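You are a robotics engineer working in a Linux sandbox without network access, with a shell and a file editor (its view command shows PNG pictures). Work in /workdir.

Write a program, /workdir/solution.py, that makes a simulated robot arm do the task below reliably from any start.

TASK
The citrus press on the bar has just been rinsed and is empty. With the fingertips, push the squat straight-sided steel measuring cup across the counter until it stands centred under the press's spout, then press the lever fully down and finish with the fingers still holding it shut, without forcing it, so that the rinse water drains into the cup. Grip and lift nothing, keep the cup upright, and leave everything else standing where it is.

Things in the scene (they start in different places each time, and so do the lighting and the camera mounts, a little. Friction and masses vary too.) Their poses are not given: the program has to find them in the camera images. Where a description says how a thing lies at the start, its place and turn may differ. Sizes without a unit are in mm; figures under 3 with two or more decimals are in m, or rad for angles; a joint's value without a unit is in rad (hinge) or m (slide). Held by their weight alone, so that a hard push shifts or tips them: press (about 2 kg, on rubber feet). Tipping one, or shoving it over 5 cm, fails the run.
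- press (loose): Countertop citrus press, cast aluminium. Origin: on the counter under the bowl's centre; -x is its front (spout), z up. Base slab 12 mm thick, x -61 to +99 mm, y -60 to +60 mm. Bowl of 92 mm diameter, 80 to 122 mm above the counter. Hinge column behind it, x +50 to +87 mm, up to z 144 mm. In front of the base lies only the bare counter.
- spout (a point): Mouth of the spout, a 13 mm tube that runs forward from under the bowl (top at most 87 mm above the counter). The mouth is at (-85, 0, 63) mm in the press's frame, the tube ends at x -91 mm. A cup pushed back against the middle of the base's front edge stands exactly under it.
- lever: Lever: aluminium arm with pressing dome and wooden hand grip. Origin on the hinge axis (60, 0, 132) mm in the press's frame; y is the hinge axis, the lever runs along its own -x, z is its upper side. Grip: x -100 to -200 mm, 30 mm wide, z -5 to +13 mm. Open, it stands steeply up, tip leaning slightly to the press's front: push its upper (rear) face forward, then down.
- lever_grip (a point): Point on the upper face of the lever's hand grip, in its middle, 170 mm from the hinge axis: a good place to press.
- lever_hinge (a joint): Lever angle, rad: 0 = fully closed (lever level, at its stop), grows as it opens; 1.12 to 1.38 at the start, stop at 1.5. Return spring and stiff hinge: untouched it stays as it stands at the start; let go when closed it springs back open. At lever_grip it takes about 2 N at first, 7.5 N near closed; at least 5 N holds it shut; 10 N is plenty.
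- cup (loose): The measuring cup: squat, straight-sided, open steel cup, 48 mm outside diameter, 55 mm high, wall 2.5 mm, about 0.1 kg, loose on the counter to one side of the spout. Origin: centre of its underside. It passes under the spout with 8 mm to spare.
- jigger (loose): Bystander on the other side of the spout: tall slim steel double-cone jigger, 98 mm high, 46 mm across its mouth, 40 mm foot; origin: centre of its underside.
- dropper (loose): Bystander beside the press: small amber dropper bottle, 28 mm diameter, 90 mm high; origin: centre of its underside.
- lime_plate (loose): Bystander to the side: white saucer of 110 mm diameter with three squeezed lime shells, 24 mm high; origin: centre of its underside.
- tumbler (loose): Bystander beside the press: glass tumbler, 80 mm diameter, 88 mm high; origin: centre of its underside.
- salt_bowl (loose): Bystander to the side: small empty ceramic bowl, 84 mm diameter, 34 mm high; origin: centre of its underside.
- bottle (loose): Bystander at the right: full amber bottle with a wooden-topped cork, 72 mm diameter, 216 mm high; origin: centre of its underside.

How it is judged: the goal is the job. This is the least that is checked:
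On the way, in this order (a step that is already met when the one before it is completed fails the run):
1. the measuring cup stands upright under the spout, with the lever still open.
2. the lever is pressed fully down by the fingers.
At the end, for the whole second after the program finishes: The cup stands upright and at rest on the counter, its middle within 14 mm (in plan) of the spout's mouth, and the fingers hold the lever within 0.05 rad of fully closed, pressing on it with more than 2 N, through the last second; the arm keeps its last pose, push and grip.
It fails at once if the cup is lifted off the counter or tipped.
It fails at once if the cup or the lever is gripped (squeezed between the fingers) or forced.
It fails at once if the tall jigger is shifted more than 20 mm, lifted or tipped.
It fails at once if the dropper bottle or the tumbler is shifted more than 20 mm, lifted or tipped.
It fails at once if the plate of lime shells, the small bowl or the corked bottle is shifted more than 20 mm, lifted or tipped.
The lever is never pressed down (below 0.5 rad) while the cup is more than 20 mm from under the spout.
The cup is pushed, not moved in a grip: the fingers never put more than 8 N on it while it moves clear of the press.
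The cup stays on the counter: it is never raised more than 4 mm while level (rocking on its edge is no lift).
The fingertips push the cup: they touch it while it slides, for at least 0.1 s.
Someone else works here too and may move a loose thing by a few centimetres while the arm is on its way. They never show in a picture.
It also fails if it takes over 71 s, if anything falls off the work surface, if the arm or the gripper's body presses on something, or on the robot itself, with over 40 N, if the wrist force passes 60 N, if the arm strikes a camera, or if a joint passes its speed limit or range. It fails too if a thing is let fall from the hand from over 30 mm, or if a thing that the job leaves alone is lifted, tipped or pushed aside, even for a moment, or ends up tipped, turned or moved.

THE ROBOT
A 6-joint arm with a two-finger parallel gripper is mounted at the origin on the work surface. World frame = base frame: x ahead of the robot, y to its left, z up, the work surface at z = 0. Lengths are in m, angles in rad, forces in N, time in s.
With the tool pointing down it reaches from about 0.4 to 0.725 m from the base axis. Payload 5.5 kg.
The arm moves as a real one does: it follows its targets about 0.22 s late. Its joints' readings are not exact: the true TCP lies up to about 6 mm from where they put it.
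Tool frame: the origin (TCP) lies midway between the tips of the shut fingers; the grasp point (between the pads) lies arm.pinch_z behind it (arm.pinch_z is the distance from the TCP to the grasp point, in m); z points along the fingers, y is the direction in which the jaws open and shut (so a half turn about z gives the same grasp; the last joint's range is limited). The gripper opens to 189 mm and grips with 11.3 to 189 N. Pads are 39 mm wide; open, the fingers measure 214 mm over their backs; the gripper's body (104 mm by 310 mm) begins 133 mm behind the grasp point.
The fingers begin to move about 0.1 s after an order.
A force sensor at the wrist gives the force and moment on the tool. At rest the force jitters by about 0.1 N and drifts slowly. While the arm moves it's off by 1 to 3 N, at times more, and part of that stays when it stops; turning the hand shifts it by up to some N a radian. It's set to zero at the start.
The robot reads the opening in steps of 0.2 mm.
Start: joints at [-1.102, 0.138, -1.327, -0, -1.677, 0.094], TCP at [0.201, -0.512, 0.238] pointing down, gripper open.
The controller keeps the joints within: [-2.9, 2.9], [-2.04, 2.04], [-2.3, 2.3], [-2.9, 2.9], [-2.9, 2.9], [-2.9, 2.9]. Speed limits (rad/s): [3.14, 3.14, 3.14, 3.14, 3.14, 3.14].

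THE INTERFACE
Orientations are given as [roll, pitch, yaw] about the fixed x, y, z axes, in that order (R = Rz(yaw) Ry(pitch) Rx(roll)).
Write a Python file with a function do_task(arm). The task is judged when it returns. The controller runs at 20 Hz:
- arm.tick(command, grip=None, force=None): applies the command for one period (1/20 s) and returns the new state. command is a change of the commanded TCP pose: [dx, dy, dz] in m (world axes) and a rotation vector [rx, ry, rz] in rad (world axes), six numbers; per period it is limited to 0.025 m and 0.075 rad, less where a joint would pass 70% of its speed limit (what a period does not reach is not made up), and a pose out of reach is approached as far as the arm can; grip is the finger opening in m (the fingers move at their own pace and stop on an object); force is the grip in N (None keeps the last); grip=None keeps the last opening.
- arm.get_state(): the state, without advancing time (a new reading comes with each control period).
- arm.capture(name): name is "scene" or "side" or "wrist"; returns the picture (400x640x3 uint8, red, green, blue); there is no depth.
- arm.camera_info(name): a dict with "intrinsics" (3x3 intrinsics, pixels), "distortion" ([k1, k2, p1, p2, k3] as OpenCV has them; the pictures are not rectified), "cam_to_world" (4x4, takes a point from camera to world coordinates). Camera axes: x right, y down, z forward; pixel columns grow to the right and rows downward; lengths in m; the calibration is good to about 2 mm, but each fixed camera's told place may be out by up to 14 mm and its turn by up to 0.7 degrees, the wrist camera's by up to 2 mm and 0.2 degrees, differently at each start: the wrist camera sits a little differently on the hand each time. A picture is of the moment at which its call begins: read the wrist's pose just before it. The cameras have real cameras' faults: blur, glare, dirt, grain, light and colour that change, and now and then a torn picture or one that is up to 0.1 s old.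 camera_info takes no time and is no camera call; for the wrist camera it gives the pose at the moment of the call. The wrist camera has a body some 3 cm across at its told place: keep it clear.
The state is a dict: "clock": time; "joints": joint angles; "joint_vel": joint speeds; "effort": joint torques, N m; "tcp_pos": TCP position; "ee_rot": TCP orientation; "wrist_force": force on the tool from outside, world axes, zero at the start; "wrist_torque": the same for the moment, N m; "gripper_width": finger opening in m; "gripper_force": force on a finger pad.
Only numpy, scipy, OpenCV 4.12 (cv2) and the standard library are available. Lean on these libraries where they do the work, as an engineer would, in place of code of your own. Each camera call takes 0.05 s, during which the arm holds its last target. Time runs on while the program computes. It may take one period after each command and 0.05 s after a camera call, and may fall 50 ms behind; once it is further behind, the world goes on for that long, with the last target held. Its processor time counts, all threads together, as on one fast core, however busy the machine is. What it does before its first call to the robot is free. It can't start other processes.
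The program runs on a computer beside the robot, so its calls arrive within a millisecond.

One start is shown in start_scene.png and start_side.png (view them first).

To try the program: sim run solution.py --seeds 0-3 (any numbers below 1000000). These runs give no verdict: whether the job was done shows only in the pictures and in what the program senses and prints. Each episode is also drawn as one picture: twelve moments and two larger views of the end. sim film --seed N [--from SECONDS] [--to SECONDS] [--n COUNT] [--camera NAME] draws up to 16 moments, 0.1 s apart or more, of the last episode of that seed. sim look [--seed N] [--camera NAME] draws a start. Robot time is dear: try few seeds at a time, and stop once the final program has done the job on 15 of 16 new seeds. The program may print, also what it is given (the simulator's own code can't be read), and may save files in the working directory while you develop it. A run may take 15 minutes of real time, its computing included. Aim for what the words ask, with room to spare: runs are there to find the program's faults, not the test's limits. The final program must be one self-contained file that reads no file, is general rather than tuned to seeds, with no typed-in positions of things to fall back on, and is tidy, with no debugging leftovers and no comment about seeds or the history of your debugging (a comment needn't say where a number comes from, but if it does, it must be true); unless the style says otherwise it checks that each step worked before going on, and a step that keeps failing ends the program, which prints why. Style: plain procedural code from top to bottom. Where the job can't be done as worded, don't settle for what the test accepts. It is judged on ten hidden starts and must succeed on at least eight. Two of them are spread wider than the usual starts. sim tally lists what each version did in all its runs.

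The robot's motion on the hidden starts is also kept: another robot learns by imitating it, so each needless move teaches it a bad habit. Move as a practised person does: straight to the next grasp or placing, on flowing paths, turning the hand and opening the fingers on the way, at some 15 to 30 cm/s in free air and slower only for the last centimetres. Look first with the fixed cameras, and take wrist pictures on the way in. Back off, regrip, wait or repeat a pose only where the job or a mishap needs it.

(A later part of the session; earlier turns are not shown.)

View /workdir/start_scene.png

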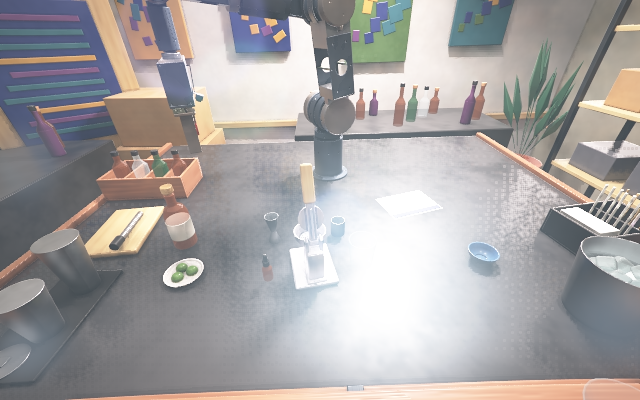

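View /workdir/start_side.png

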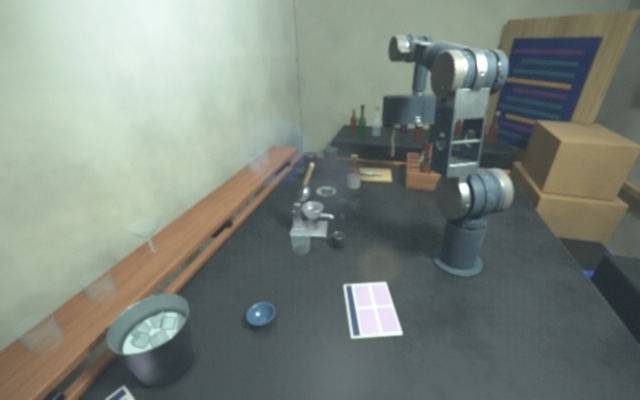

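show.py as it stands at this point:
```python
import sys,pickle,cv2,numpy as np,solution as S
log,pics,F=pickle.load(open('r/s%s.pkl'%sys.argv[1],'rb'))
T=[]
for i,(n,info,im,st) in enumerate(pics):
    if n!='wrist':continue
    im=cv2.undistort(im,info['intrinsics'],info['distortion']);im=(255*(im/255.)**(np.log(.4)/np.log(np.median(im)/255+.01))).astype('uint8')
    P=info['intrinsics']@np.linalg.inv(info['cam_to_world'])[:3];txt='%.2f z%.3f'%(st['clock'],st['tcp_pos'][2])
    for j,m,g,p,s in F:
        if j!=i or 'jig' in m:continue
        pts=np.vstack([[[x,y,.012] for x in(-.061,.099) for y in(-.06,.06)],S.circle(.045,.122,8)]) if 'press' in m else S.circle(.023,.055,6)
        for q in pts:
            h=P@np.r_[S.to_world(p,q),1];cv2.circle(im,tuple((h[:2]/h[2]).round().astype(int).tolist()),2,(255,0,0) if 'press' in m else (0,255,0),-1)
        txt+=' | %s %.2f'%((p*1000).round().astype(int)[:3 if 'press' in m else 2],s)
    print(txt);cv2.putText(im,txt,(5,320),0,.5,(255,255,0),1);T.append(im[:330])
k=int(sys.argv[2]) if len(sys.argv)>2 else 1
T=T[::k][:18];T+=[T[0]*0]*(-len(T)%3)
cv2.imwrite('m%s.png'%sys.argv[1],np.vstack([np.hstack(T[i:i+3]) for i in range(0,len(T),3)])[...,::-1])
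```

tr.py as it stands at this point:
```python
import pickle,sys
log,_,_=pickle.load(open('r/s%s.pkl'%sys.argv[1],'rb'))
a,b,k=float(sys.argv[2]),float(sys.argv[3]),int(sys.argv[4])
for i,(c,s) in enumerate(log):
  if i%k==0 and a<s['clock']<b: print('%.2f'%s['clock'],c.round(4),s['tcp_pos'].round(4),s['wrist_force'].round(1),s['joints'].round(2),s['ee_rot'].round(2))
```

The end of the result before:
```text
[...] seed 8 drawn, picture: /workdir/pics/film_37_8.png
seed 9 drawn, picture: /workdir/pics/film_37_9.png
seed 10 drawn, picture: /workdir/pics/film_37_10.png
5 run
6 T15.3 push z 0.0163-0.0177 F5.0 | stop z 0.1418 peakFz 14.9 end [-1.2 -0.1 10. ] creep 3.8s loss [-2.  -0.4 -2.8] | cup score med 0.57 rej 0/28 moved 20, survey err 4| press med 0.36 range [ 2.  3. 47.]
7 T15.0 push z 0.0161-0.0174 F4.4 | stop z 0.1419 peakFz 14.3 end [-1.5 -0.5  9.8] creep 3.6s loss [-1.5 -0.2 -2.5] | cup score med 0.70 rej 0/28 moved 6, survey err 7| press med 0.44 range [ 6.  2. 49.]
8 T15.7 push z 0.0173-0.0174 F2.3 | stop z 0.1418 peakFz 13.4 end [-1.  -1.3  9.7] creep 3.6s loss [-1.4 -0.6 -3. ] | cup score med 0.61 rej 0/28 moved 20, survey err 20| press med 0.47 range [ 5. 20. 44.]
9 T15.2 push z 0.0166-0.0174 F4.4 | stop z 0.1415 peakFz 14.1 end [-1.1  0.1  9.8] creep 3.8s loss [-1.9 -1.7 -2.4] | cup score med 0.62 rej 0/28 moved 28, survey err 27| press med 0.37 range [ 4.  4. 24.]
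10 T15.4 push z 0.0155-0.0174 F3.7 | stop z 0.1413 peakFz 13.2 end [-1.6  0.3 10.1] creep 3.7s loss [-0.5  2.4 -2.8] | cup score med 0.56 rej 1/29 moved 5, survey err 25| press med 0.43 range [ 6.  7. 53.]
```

```bash
cd /workdir; python3 show.py 8 2; python3 show.py 9 2 | head -14; python3 tr.py 9 9.5 16 2
```

View /workdir/m8.png

View /workdir/pics/film_37_9.png

```text
3.44 z0.262 | [505 238 616] 0.53 | [347 243] 0.40
3.64 z0.254 | [505 239 624] 0.59 | [346 244] 0.39
3.84 z0.248 | [503 257 628] 0.59 | [346 262] 0.43
4.04 z0.237 | [505 241 617] 0.57 | [346 246] 0.49
4.24 z0.219 | [504 242 624] 0.55 | [346 246] 0.55
4.44 z0.188 | [504 241 616] 0.48 | [346 247] 0.58
4.64 z0.149 | [504 239 649] 0.30 | [346 247] 0.67
4.84 z0.105 | [504 237 632] 0.25 | [346 246] 0.62
5.04 z0.067 | [506 238 648] 0.22 | [347 246] 0.61
5.24 z0.039 | [506 237 640] 0.19 | [347 246] 0.61
5.79 z0.017 | [507 236 625] 0.26 | [352 243] 0.61
5.99 z0.017 | [509 235 617] 0.28 | [365 235] 0.62
6.19 z0.017 | [506 237 614] 0.34 | [378 226] 0.68
6.39 z0.017 | [506 237 608] 0.41 | [392 216] 0.72
6.59 z0.017 | [506 237 614] 0.46 | [405 207] 0.73
6.79 z0.017 | [506 237 605] 0.43 | [417 198] 0.65
6.99 z0.017 | [506 238 608] 0.46 | [428 190] 0.58
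7.09 z0.017 | [506 237 616] 0.46 | [431 189] 0.56
7.19 z0.017 | [506 238 617] 0.43 | [433 187] 0.53
7.29 z0.017 | [506 238 616] 0.42 | [433 187] 0.52
7.94 z0.050 | [506 239 623] 0.51 | [434 187] 0.59
8.19 z0.100 | [507 239 625] 0.64 | [434 187] 0.57
8.44 z0.163 | [507 239 614] 0.65 | [434 187] 0.59
8.69 z0.222 | [507 240 631] 0.60 | [434 188] 0.61
8.94 z0.271 | [508 241 608] 0.61 | [434 189] 0.64
9.19 z0.304 | [508 241 623] 0.69 | [435 190] 0.62
9.44 z0.317 | [508 240 623] 0.66 | [436 188] 0.66
9.69 z0.314 | [508 239 638] 0.49 | [435 188] 0.64
2.71 z0.263 | [ 531 -107   43] 0.03 | [ 484 -189] 0.65
2.91 z0.261 | [586 -78 204] 0.07 | [ 489 -211] 0.65
3.11 z0.256 | [589 -78 149] 0.14 | [ 490 -212] 0.68
3.31 z0.244 | [585 -79 269] 0.26 | [ 490 -213] 0.73
3.51 z0.223 | [585 -81 236] 0.36 | [ 490 -213] 0.74
3.71 z0.191 | [586 -80 213] 0.28 | [ 491 -214] 0.70
3.91 z0.146 | [587 -82 236] 0.21 | [ 490 -214] 0.69
4.11 z0.102 | [587 -85 229] 0.20 | [ 492 -216] 0.58
4.31 z0.065 | [587 -81 221] 0.19 | [ 490 -214] 0.70
4.51 z0.037 | [587 -82 229] 0.14 | [ 490 -213] 0.67
5.06 z0.017 | [587 -79 221] 0.22 | [ 491 -207] 0.68
5.26 z0.017 | [586 -79 229] 0.24 | [ 494 -193] 0.68
5.46 z0.017 | [586 -81 242] 0.27 | [ 495 -177] 0.67
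5.66 z0.017 | [586 -81 229] 0.33 | [ 496 -161] 0.69
9.56 [ 0.6108 -0.0728  0.3007] [ 0.639  -0.0659  0.3079] [-0.5  0.8 -0.5] [-0.02  0.46 -0.78  0.   -1.89 -1.82] [ 3.14 -0.    1.79]
9.66 [ 0.597  -0.0759  0.2956] [ 0.6268 -0.0674  0.3057] [-0.7  0.5  0.5] [-0.03  0.42 -0.85  0.   -1.87 -1.82] [ 3.14 -0.    1.79]
9.76 [ 0.5838 -0.0788  0.2893] [ 0.6138 -0.07    0.3024] [-0.2  0.1  2.5] [-0.03  0.37 -0.92  0.   -1.85 -1.82] [ 3.14 -0.    1.79]
9.86 [ 0.571  -0.0817  0.2819] [ 0.6005 -0.0729  0.2977] [ 0.3 -1.2  3.7] [-0.04  0.33 -0.98  0.   -1.83 -1.83] [ 3.14 -0.    1.79]
9.96 [ 0.559  -0.0844  0.2734] [ 0.5874 -0.0759  0.2917] [0.3 0.2 2.7] [-0.04  0.28 -1.05  0.   -1.81 -1.84] [ 3.14 -0.    1.79]
10.06 [ 0.5477 -0.0869  0.2639] [ 0.5747 -0.0788  0.2846] [-1.   0.9  4.2] [-0.05  0.24 -1.11  0.   -1.78 -1.84] [ 3.14 -0.    1.79]
10.16 [ 0.5372 -0.0893  0.2534] [ 0.5627 -0.0816  0.2763] [-1.4  0.4  4.8] [-0.05  0.2  -1.18  0.   -1.76 -1.85] [ 3.14 -0.    1.79]
10.26 [ 0.5277 -0.0914  0.2421] [ 0.5513 -0.0842  0.267 ] [-0.8  0.6  4.7] [-0.06  0.17 -1.24  0.   -1.74 -1.85] [ 3.14 -0.    1.79]
10.36 [ 0.5191 -0.0934  0.2299] [ 0.5408 -0.0866  0.2567] [-1.2  0.5  5.1] [-0.07  0.14 -1.29  0.   -1.71 -1.86] [ 3.14 -0.    1.79]
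10.46 [ 0.5116 -0.095   0.217 ] [ 0.5311 -0.0888  0.2455] [-2.3  0.5  5.8] [-0.07  0.11 -1.35  0.   -1.69 -1.86] [ 3.14 -0.    1.79]
10.56 [ 0.5052 -0.0965  0.2035] [ 0.5224 -0.0907  0.2335] [-3.4  1.   6.4] [-0.08  0.08 -1.4   0.   -1.66 -1.87] [ 3.14 -0.    1.79]
10.66 [ 0.5001 -0.0976  0.1899] [ 0.5148 -0.0925  0.2208] [-3.1 -0.6  5.8] [-0.08  0.06 -1.45  0.   -1.63 -1.87] [ 3.14 -0.    1.79]
10.76 [ 0.4967 -0.0984  0.1778] [ 0.5082 -0.094   0.2075] [-5.  -0.9  7.6] [-0.08  0.04 -1.49  0.   -1.61 -1.88] [ 3.14 -0.    1.79]
10.86 [ 0.4945 -0.0989  0.1678] [ 0.5029 -0.0951  0.1945] [-4.5 -1.5  9. ] [-0.09  0.03 -1.53  0.   -1.58 -1.88] [ 3.14 -0.    1.79]
10.96 [ 0.4932 -0.0992  0.1599] [ 0.4989 -0.0961  0.1827] [-5.6  0.4  8.3] [-0.09  0.02 -1.57  0.   -1.56 -1.88] [-3.14 -0.    1.79]
11.06 [ 0.4923 -0.0994  0.1542] [ 0.4961 -0.0968  0.1725] [-7.3  0.5  6.9] [-0.09  0.01 -1.59  0.   -1.54 -1.88] [-3.14 -0.    1.79]
11.16 [ 0.4918 -0.0995  0.1508] [ 0.4941 -0.0972  0.1644] [-8.4 -0.8  7.8] [-0.09  0.01 -1.61  0.   -1.52 -1.89] [-3.14 -0.    1.79]
11.26 [ 0.4916 -0.0995  0.1493] [ 0.4929 -0.0975  0.1584] [-7.1 -0.7  7.5] [-0.09  0.01 -1.63  0.   -1.51 -1.89] [-3.14 -0.    1.79]
11.36 [ 0.4914 -0.0995  0.1489] [ 0.4922 -0.0976  0.1544] [-7.9 -1.2  7.3] [-0.09  0.01 -1.63  0.   -1.5  -1.89] [-3.14 -0.    1.79]
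11.46 [ 0.4912 -0.0996  0.1486] [ 0.4919 -0.0977  0.1524] [-7.1 -0.6  8. ] [-0.09  0.   -1.64  0.   -1.5  -1.89] [-3.14 -0.    1.79]
11.56 [ 0.4911 -0.0996  0.1482] [ 0.4917 -0.0977  0.1514] [-7.  -0.5  7.7] [-0.09  0.   -1.64  0.   -1.5  -1.89] [-3.14 -0.    1.79]
11.66 [ 0.4909 -0.0996  0.1479] [ 0.4916 -0.0978  0.1508] [-6.9 -0.4  7.5] [-0.09  0.   -1.64  0.   -1.5  -1.89] [-3.14 -0.    1.79]
11.76 [ 0.4907 -0.0996  0.1475] [ 0.4916 -0.0978  0.1503] [-6.1  0.   7.5] [-0.09  0.   -1.65  0.   -1.49 -1.89] [-3.14 -0.    1.79]
11.86 [ 0.4906 -0.0996  0.1472] [ 0.4915 -0.0978  0.1499] [-5.9 -0.   7.8] [-0.09  0.   -1.65  0.   -1.49 -1.89] [-3.14 -0.    1.79]
11.96 [ 0.4905 -0.0996  0.1468] [ 0.4914 -0.0978  0.1496] [-5.2 -0.1  7.8] [-0.09  0.   -1.65  0.   -1.49 -1.89] [-3.14 -0.    1.79]
12.06 [ 0.4903 -0.0996  0.1465] [ 0.4914 -0.0978  0.1493] [-4.9 -0.3  7.4] [-0.09  0.   -1.65  0.   -1.49 -1.89] [-3.14 -0.    1.79]
12.16 [ 0.4902 -0.0996  0.1461] [ 0.4913 -0.0978  0.1489] [-4.8 -0.   7.4] [-0.09  0.   -1.65  0.   -1.49 -1.89] [-3.14 -0.    1.79]
12.26 [ 0.4901 -0.0996  0.1458] [ 0.4913 -0.0978  0.1486] [-4.1 -0.3  7.4] [-0.09  0.   -1.65  0.   -1.49 -1.89] [-3.14 -0.    1.79]
12.36 [ 0.49   -0.0996  0.1454] [ 0.4912 -0.0978  0.1483] [-3.9  0.1  7.7] [-0.09  0.   -1.65  0.   -1.49 -1.89] [ 3.14 -0.    1.79]
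12.46 [ 0.4899 -0.0996  0.1451] [ 0.4912 -0.0978  0.1479] [-3.7  0.1  7.6] [-0.09  0.   -1.65  0.   -1.49 -1.89] [ 3.14 -0.    1.79]
12.56 [ 0.4898 -0.0996  0.1447] [ 0.4911 -0.0979  0.1476] [-3.4 -0.1  7.5] [-0.09  0.   -1.65  0.   -1.49 -1.89] [ 3.14 -0.    1.79]
12.66 [ 0.4897 -0.0996  0.1444] [ 0.4911 -0.0979  0.1473] [-3.1 -0.1  7.6] [-0.09  0.   -1.65  0.   -1.49 -1.89] [ 3.14 -0.    1.79]
12.76 [ 0.4897 -0.0996  0.144 ] [ 0.491  -0.0979  0.1469] [-3.1 -0.4  7.4] [-0.09  0.   -1.65  0.   -1.49 -1.89] [ 3.14 -0.    1.79]
12.86 [ 0.4896 -0.0996  0.1437] [ 0.491  -0.0979  0.1466] [-3.  -0.4  7.6] [-0.09  0.   -1.66  0.   -1.48 -1.89] [ 3.14 -0.    1.79]
12.96 [ 0.4895 -0.0996  0.1433] [ 0.491  -0.0979  0.1462] [-2.8 -0.3  7.7] [-0.09  0.   -1.66  0.   -1.48 -1.89] [ 3.14 -0.    1.79]
13.06 [ 0.4895 -0.0996  0.143 ] [ 0.4909 -0.0979  0.1459] [-2.7 -0.2  7.6] [-0.09  0.   -1.66  0.   -1.48 -1.89] [ 3.14 -0.    1.79]
13.16 [ 0.4894 -0.0996  0.1426] [ 0.4909 -0.0979  0.1455] [-2.8 -0.4  7.7] [-0.09  0.   -1.66  0.   -1.48 -1.89] [ 3.14 -0.    1.79]
13.26 [ 0.4893 -0.0997  0.1423] [ 0.4908 -0.0979  0.1452] [-2.4 -0.6  7.4] [-0.09  0.   -1.66  0.   -1.48 -1.89] [ 3.14 -0.    1.79]
13.36 [ 0.4893 -0.0997  0.1419] [ 0.4908 -0.0979  0.1449] [-2.5 -0.4  7.5] [-0.09  0.   -1.66  0.   -1.48 -1.89] [ 3.14 -0.    1.79]
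13.46 [ 0.4892 -0.0997  0.1416] [ 0.4908 -0.0979  0.1445] [-2.6 -0.1  7.4] [-0.09  0.   -1.66  0.   -1.48 -1.89] [ 3.14 -0.    1.79]
13.56 [ 0.4892 -0.0997  0.1412] [ 0.4907 -0.0979  0.1442] [-2.3 -0.   7.4] [-0.09  0.   -1.66  0.   -1.48 -1.89] [ 3.14 -0.    1.79]
13.66 [ 0.4891 -0.0997  0.1409] [ 0.4907 -0.0979  0.1438] [-2.2 -0.1  7.2] [-0.09  0.   -1.66  0.   -1.48 -1.89] [ 3.14 -0.    1.79]
13.76 [ 0.489  -0.0997  0.1405] [ 0.4907 -0.0979  0.1435] [-2.  -0.   7.2] [-0.09  0.   -1.66  0.   -1.48 -1.89] [ 3.14 -0.    1.79]
13.86 [ 0.489  -0.0997  0.1402] [ 0.4906 -0.0979  0.1431] [-2.1 -0.2  7.4] [-0.09  0.   -1.66  0.   -1.48 -1.89] [ 3.14 -0.    1.79]
13.96 [ 0.4889 -0.0997  0.1398] [ 0.4906 -0.0979  0.1428] [-1.8 -0.3  7.3] [-0.09  0.   -1.66  0.   -1.48 -1.89] [ 3.14 -0.    1.79]
14.06 [ 0.4889 -0.0997  0.1395] [ 0.4906 -0.098   0.1424] [-1.8 -0.2  7.5] [-0.09 -0.   -1.66  0.   -1.48 -1.89] [ 3.14 -0.    1.79]
14.16 [ 0.4889 -0.0997  0.1391] [ 0.4905 -0.098   0.1421] [-1.8 -0.1  7.4] [-0.09 -0.   -1.67  0.   -1.48 -1.89] [ 3.14 -0.    1.79]
14.26 [ 0.4888 -0.0997  0.1388] [ 0.4905 -0.098   0.1418] [-1.9 -0.1  7.3] [-0.09 -0.   -1.67  0.   -1.47 -1.89] [ 3.14 -0.    1.79]
14.36 [ 0.4888 -0.0997  0.1384] [ 0.4905 -0.098   0.1415] [-2.  -0.1 11.3] [-0.09 -0.   -1.67  0.   -1.47 -1.89] [ 3.14 -0.    1.79]
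14.46 [ 0.4888 -0.0997  0.1389] [ 0.4904 -0.098   0.1415] [-3.   0.  14.1] [-0.09 -0.   -1.67  0.   -1.47 -1.89] [ 3.14 -0.    1.79]
14.56 [ 0.4887 -0.0997  0.139 ] [ 0.4904 -0.098   0.1415] [-2.6  0.1 12.9] [-0.09 -0.   -1.67  0.   -1.47 -1.89] [ 3.14 -0.    1.79]
14.66 [ 0.4887 -0.0997  0.139 ] [ 0.4904 -0.098   0.1415] [-2.4 -0.  11.9] [-0.09 -0.   -1.67  0.   -1.47 -1.89] [ 3.14 -0.    1.79]
14.76 [ 0.4887 -0.0997  0.139 ] [ 0.4904 -0.098   0.1415] [-2.   0.1 11.3] [-0.09 -0.   -1.67  0.   -1.47 -1.89] [ 3.14 -0.    1.79]
14.86 [ 0.4886 -0.0997  0.1391] [ 0.4904 -0.098   0.1415] [-1.9  0.1 10.9] [-0.09 -0.   -1.67  0.   -1.47 -1.89] [3.14 0.   1.79]
14.96 [ 0.4886 -0.0997  0.1391] [ 0.4905 -0.098   0.1415] [-1.5  0.1 10.3] [-0.09 -0.   -1.67  0.   -1.47 -1.89] [3.14 0.   1.79]
15.06 [ 0.4886 -0.0997  0.1391] [ 0.4904 -0.098   0.1415] [-1.3  0.3 10.1] [-0.09 -0.   -1.67  0.   -1.47 -1.89] [3.14 0.   1.79]
15.16 [ 0.4886 -0.0997  0.1391] [ 0.4904 -0.098   0.1415] [-1.3  0.1  9.9] [-0.09 -0.   -1.67  0.   -1.47 -1.89] [3.14 0.   1.79]
```

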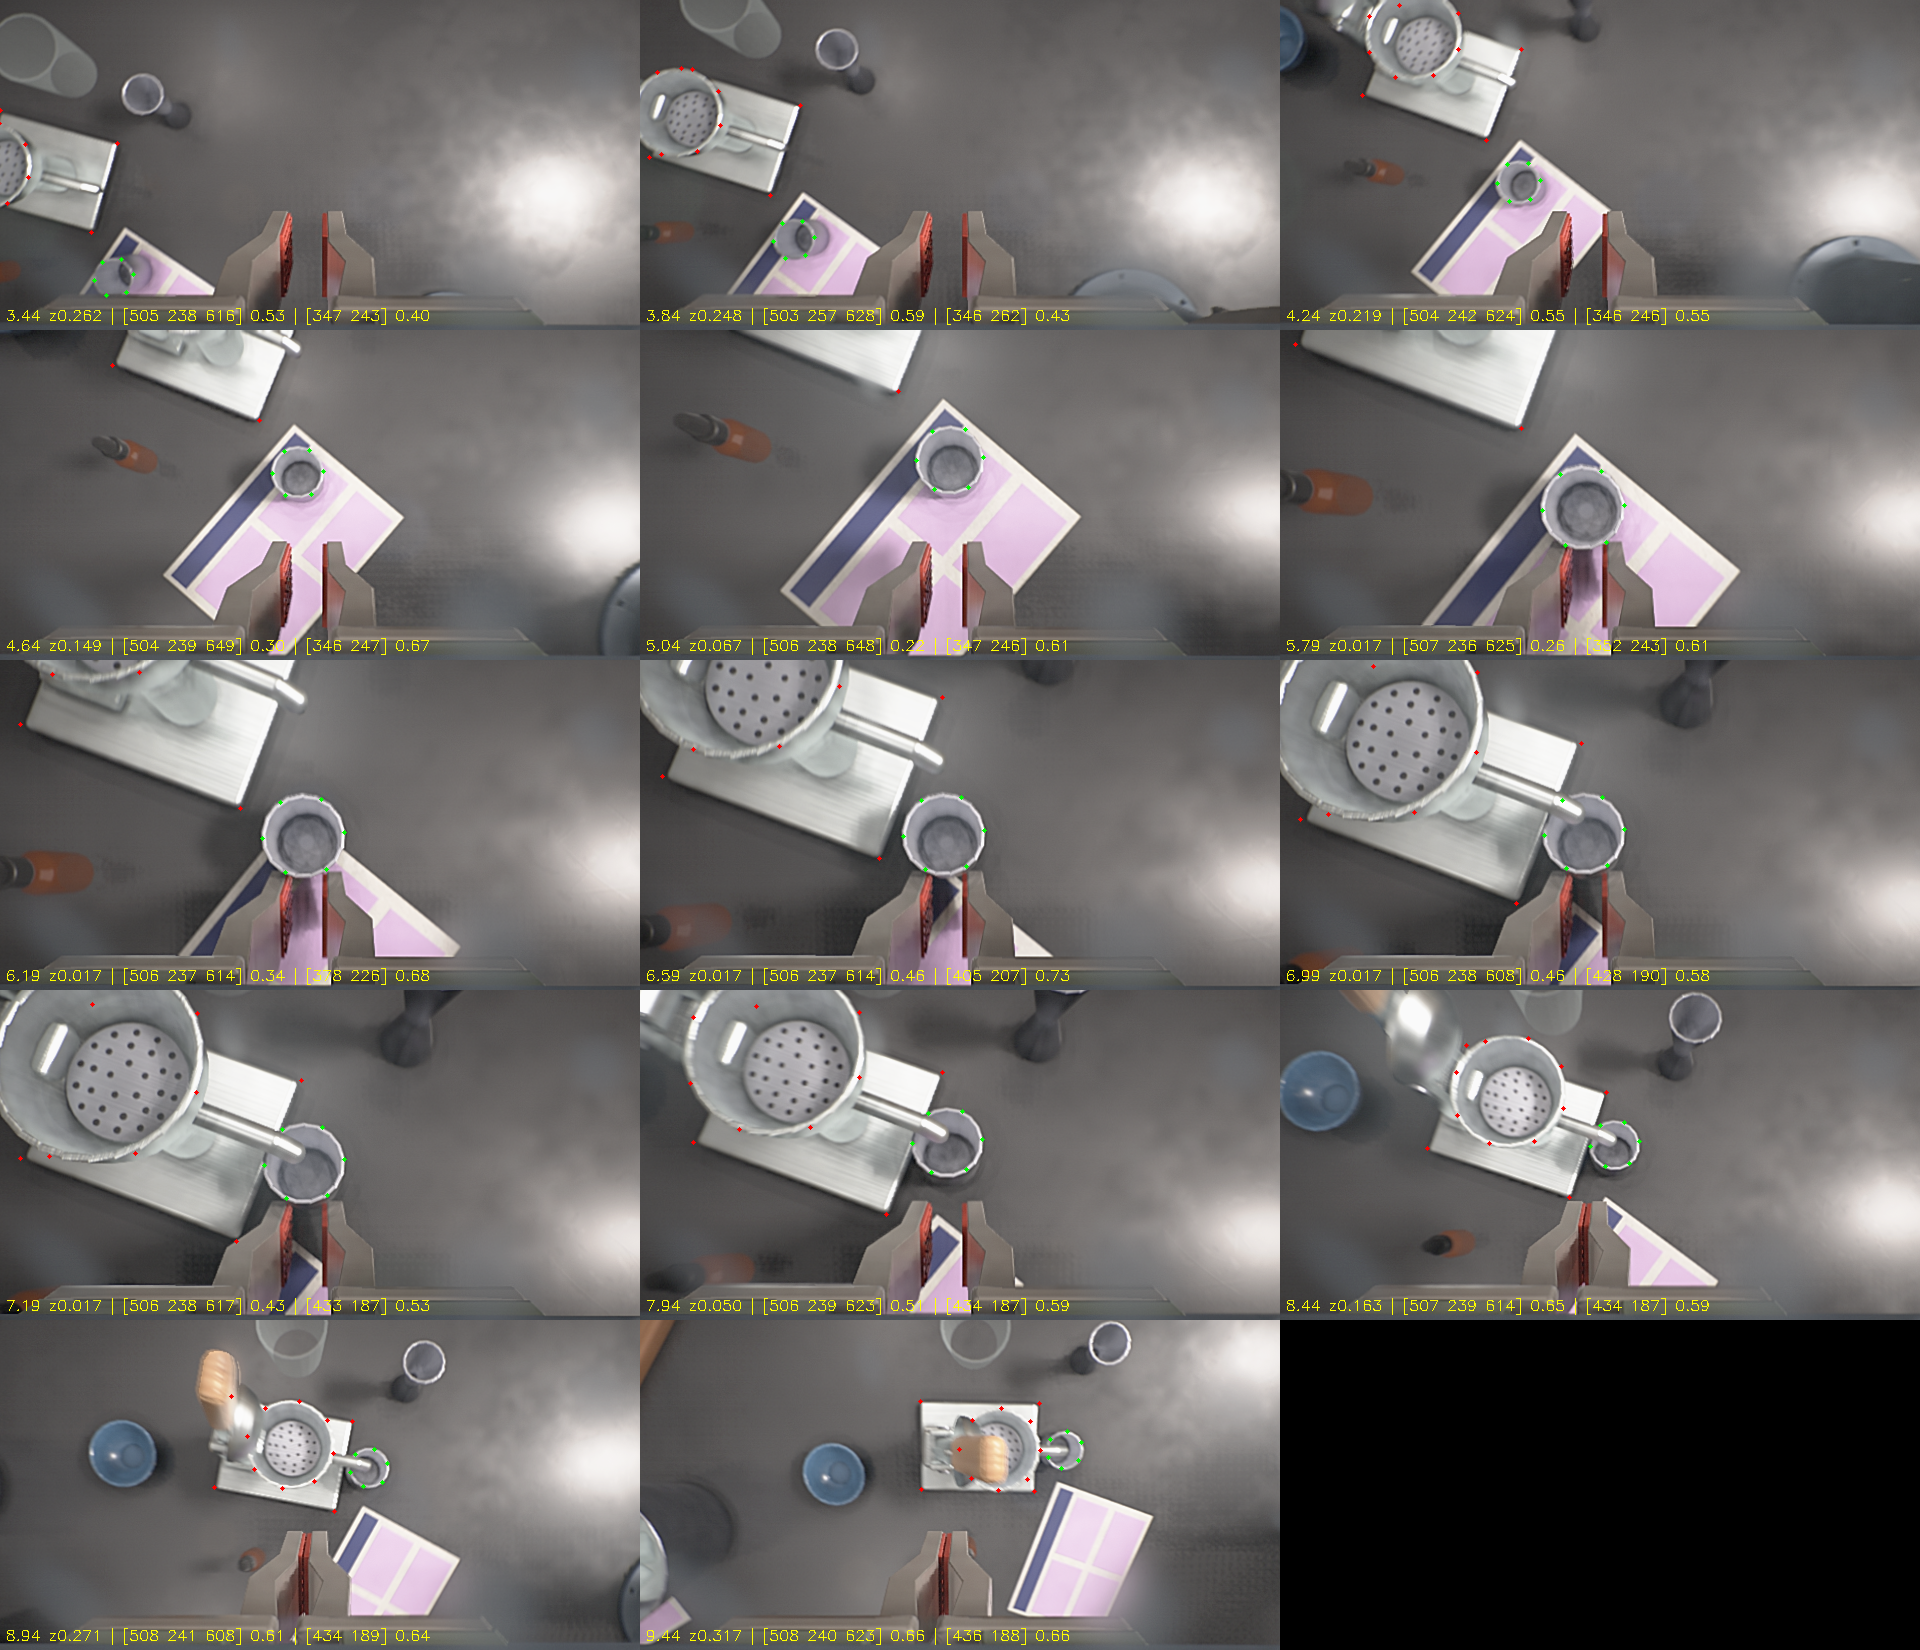

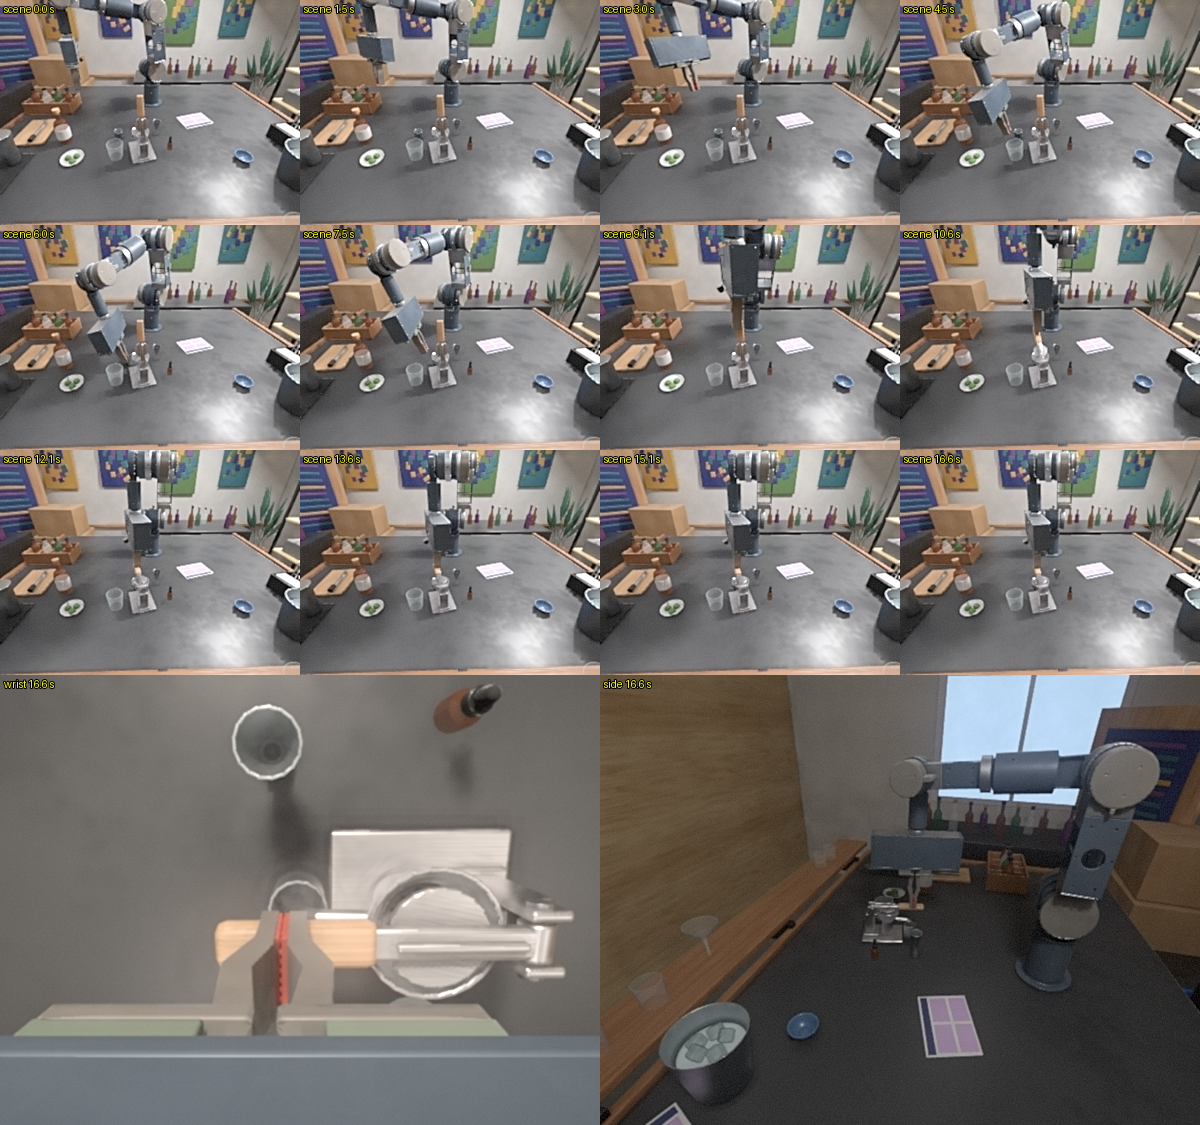

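```bash
cd /workdir; mkdir -p lk; for s in $(seq 100 179); do f=$(sim look --seed $s --camera scene | awk '{print $2}'); mv $f lk/$s.png; done; python3 -c "
import cv2,numpy as np
T=[]
for s in range(100,180):
    im=cv2.imread('lk/%d.png'%s)[140:320,130:470].copy();im=cv2.resize(im,None,fx=.72,fy=.72,interpolation=cv2.INTER_AREA);cv2.putText(im,str(s),(200,12),0,.45,(0,0,255),1);T.append(im)
cv2.imwrite('m.png',np.vstack([np.hstack(T[i:i+8]) for i in range(0,80,8)]))"
```

View /workdir/m.png

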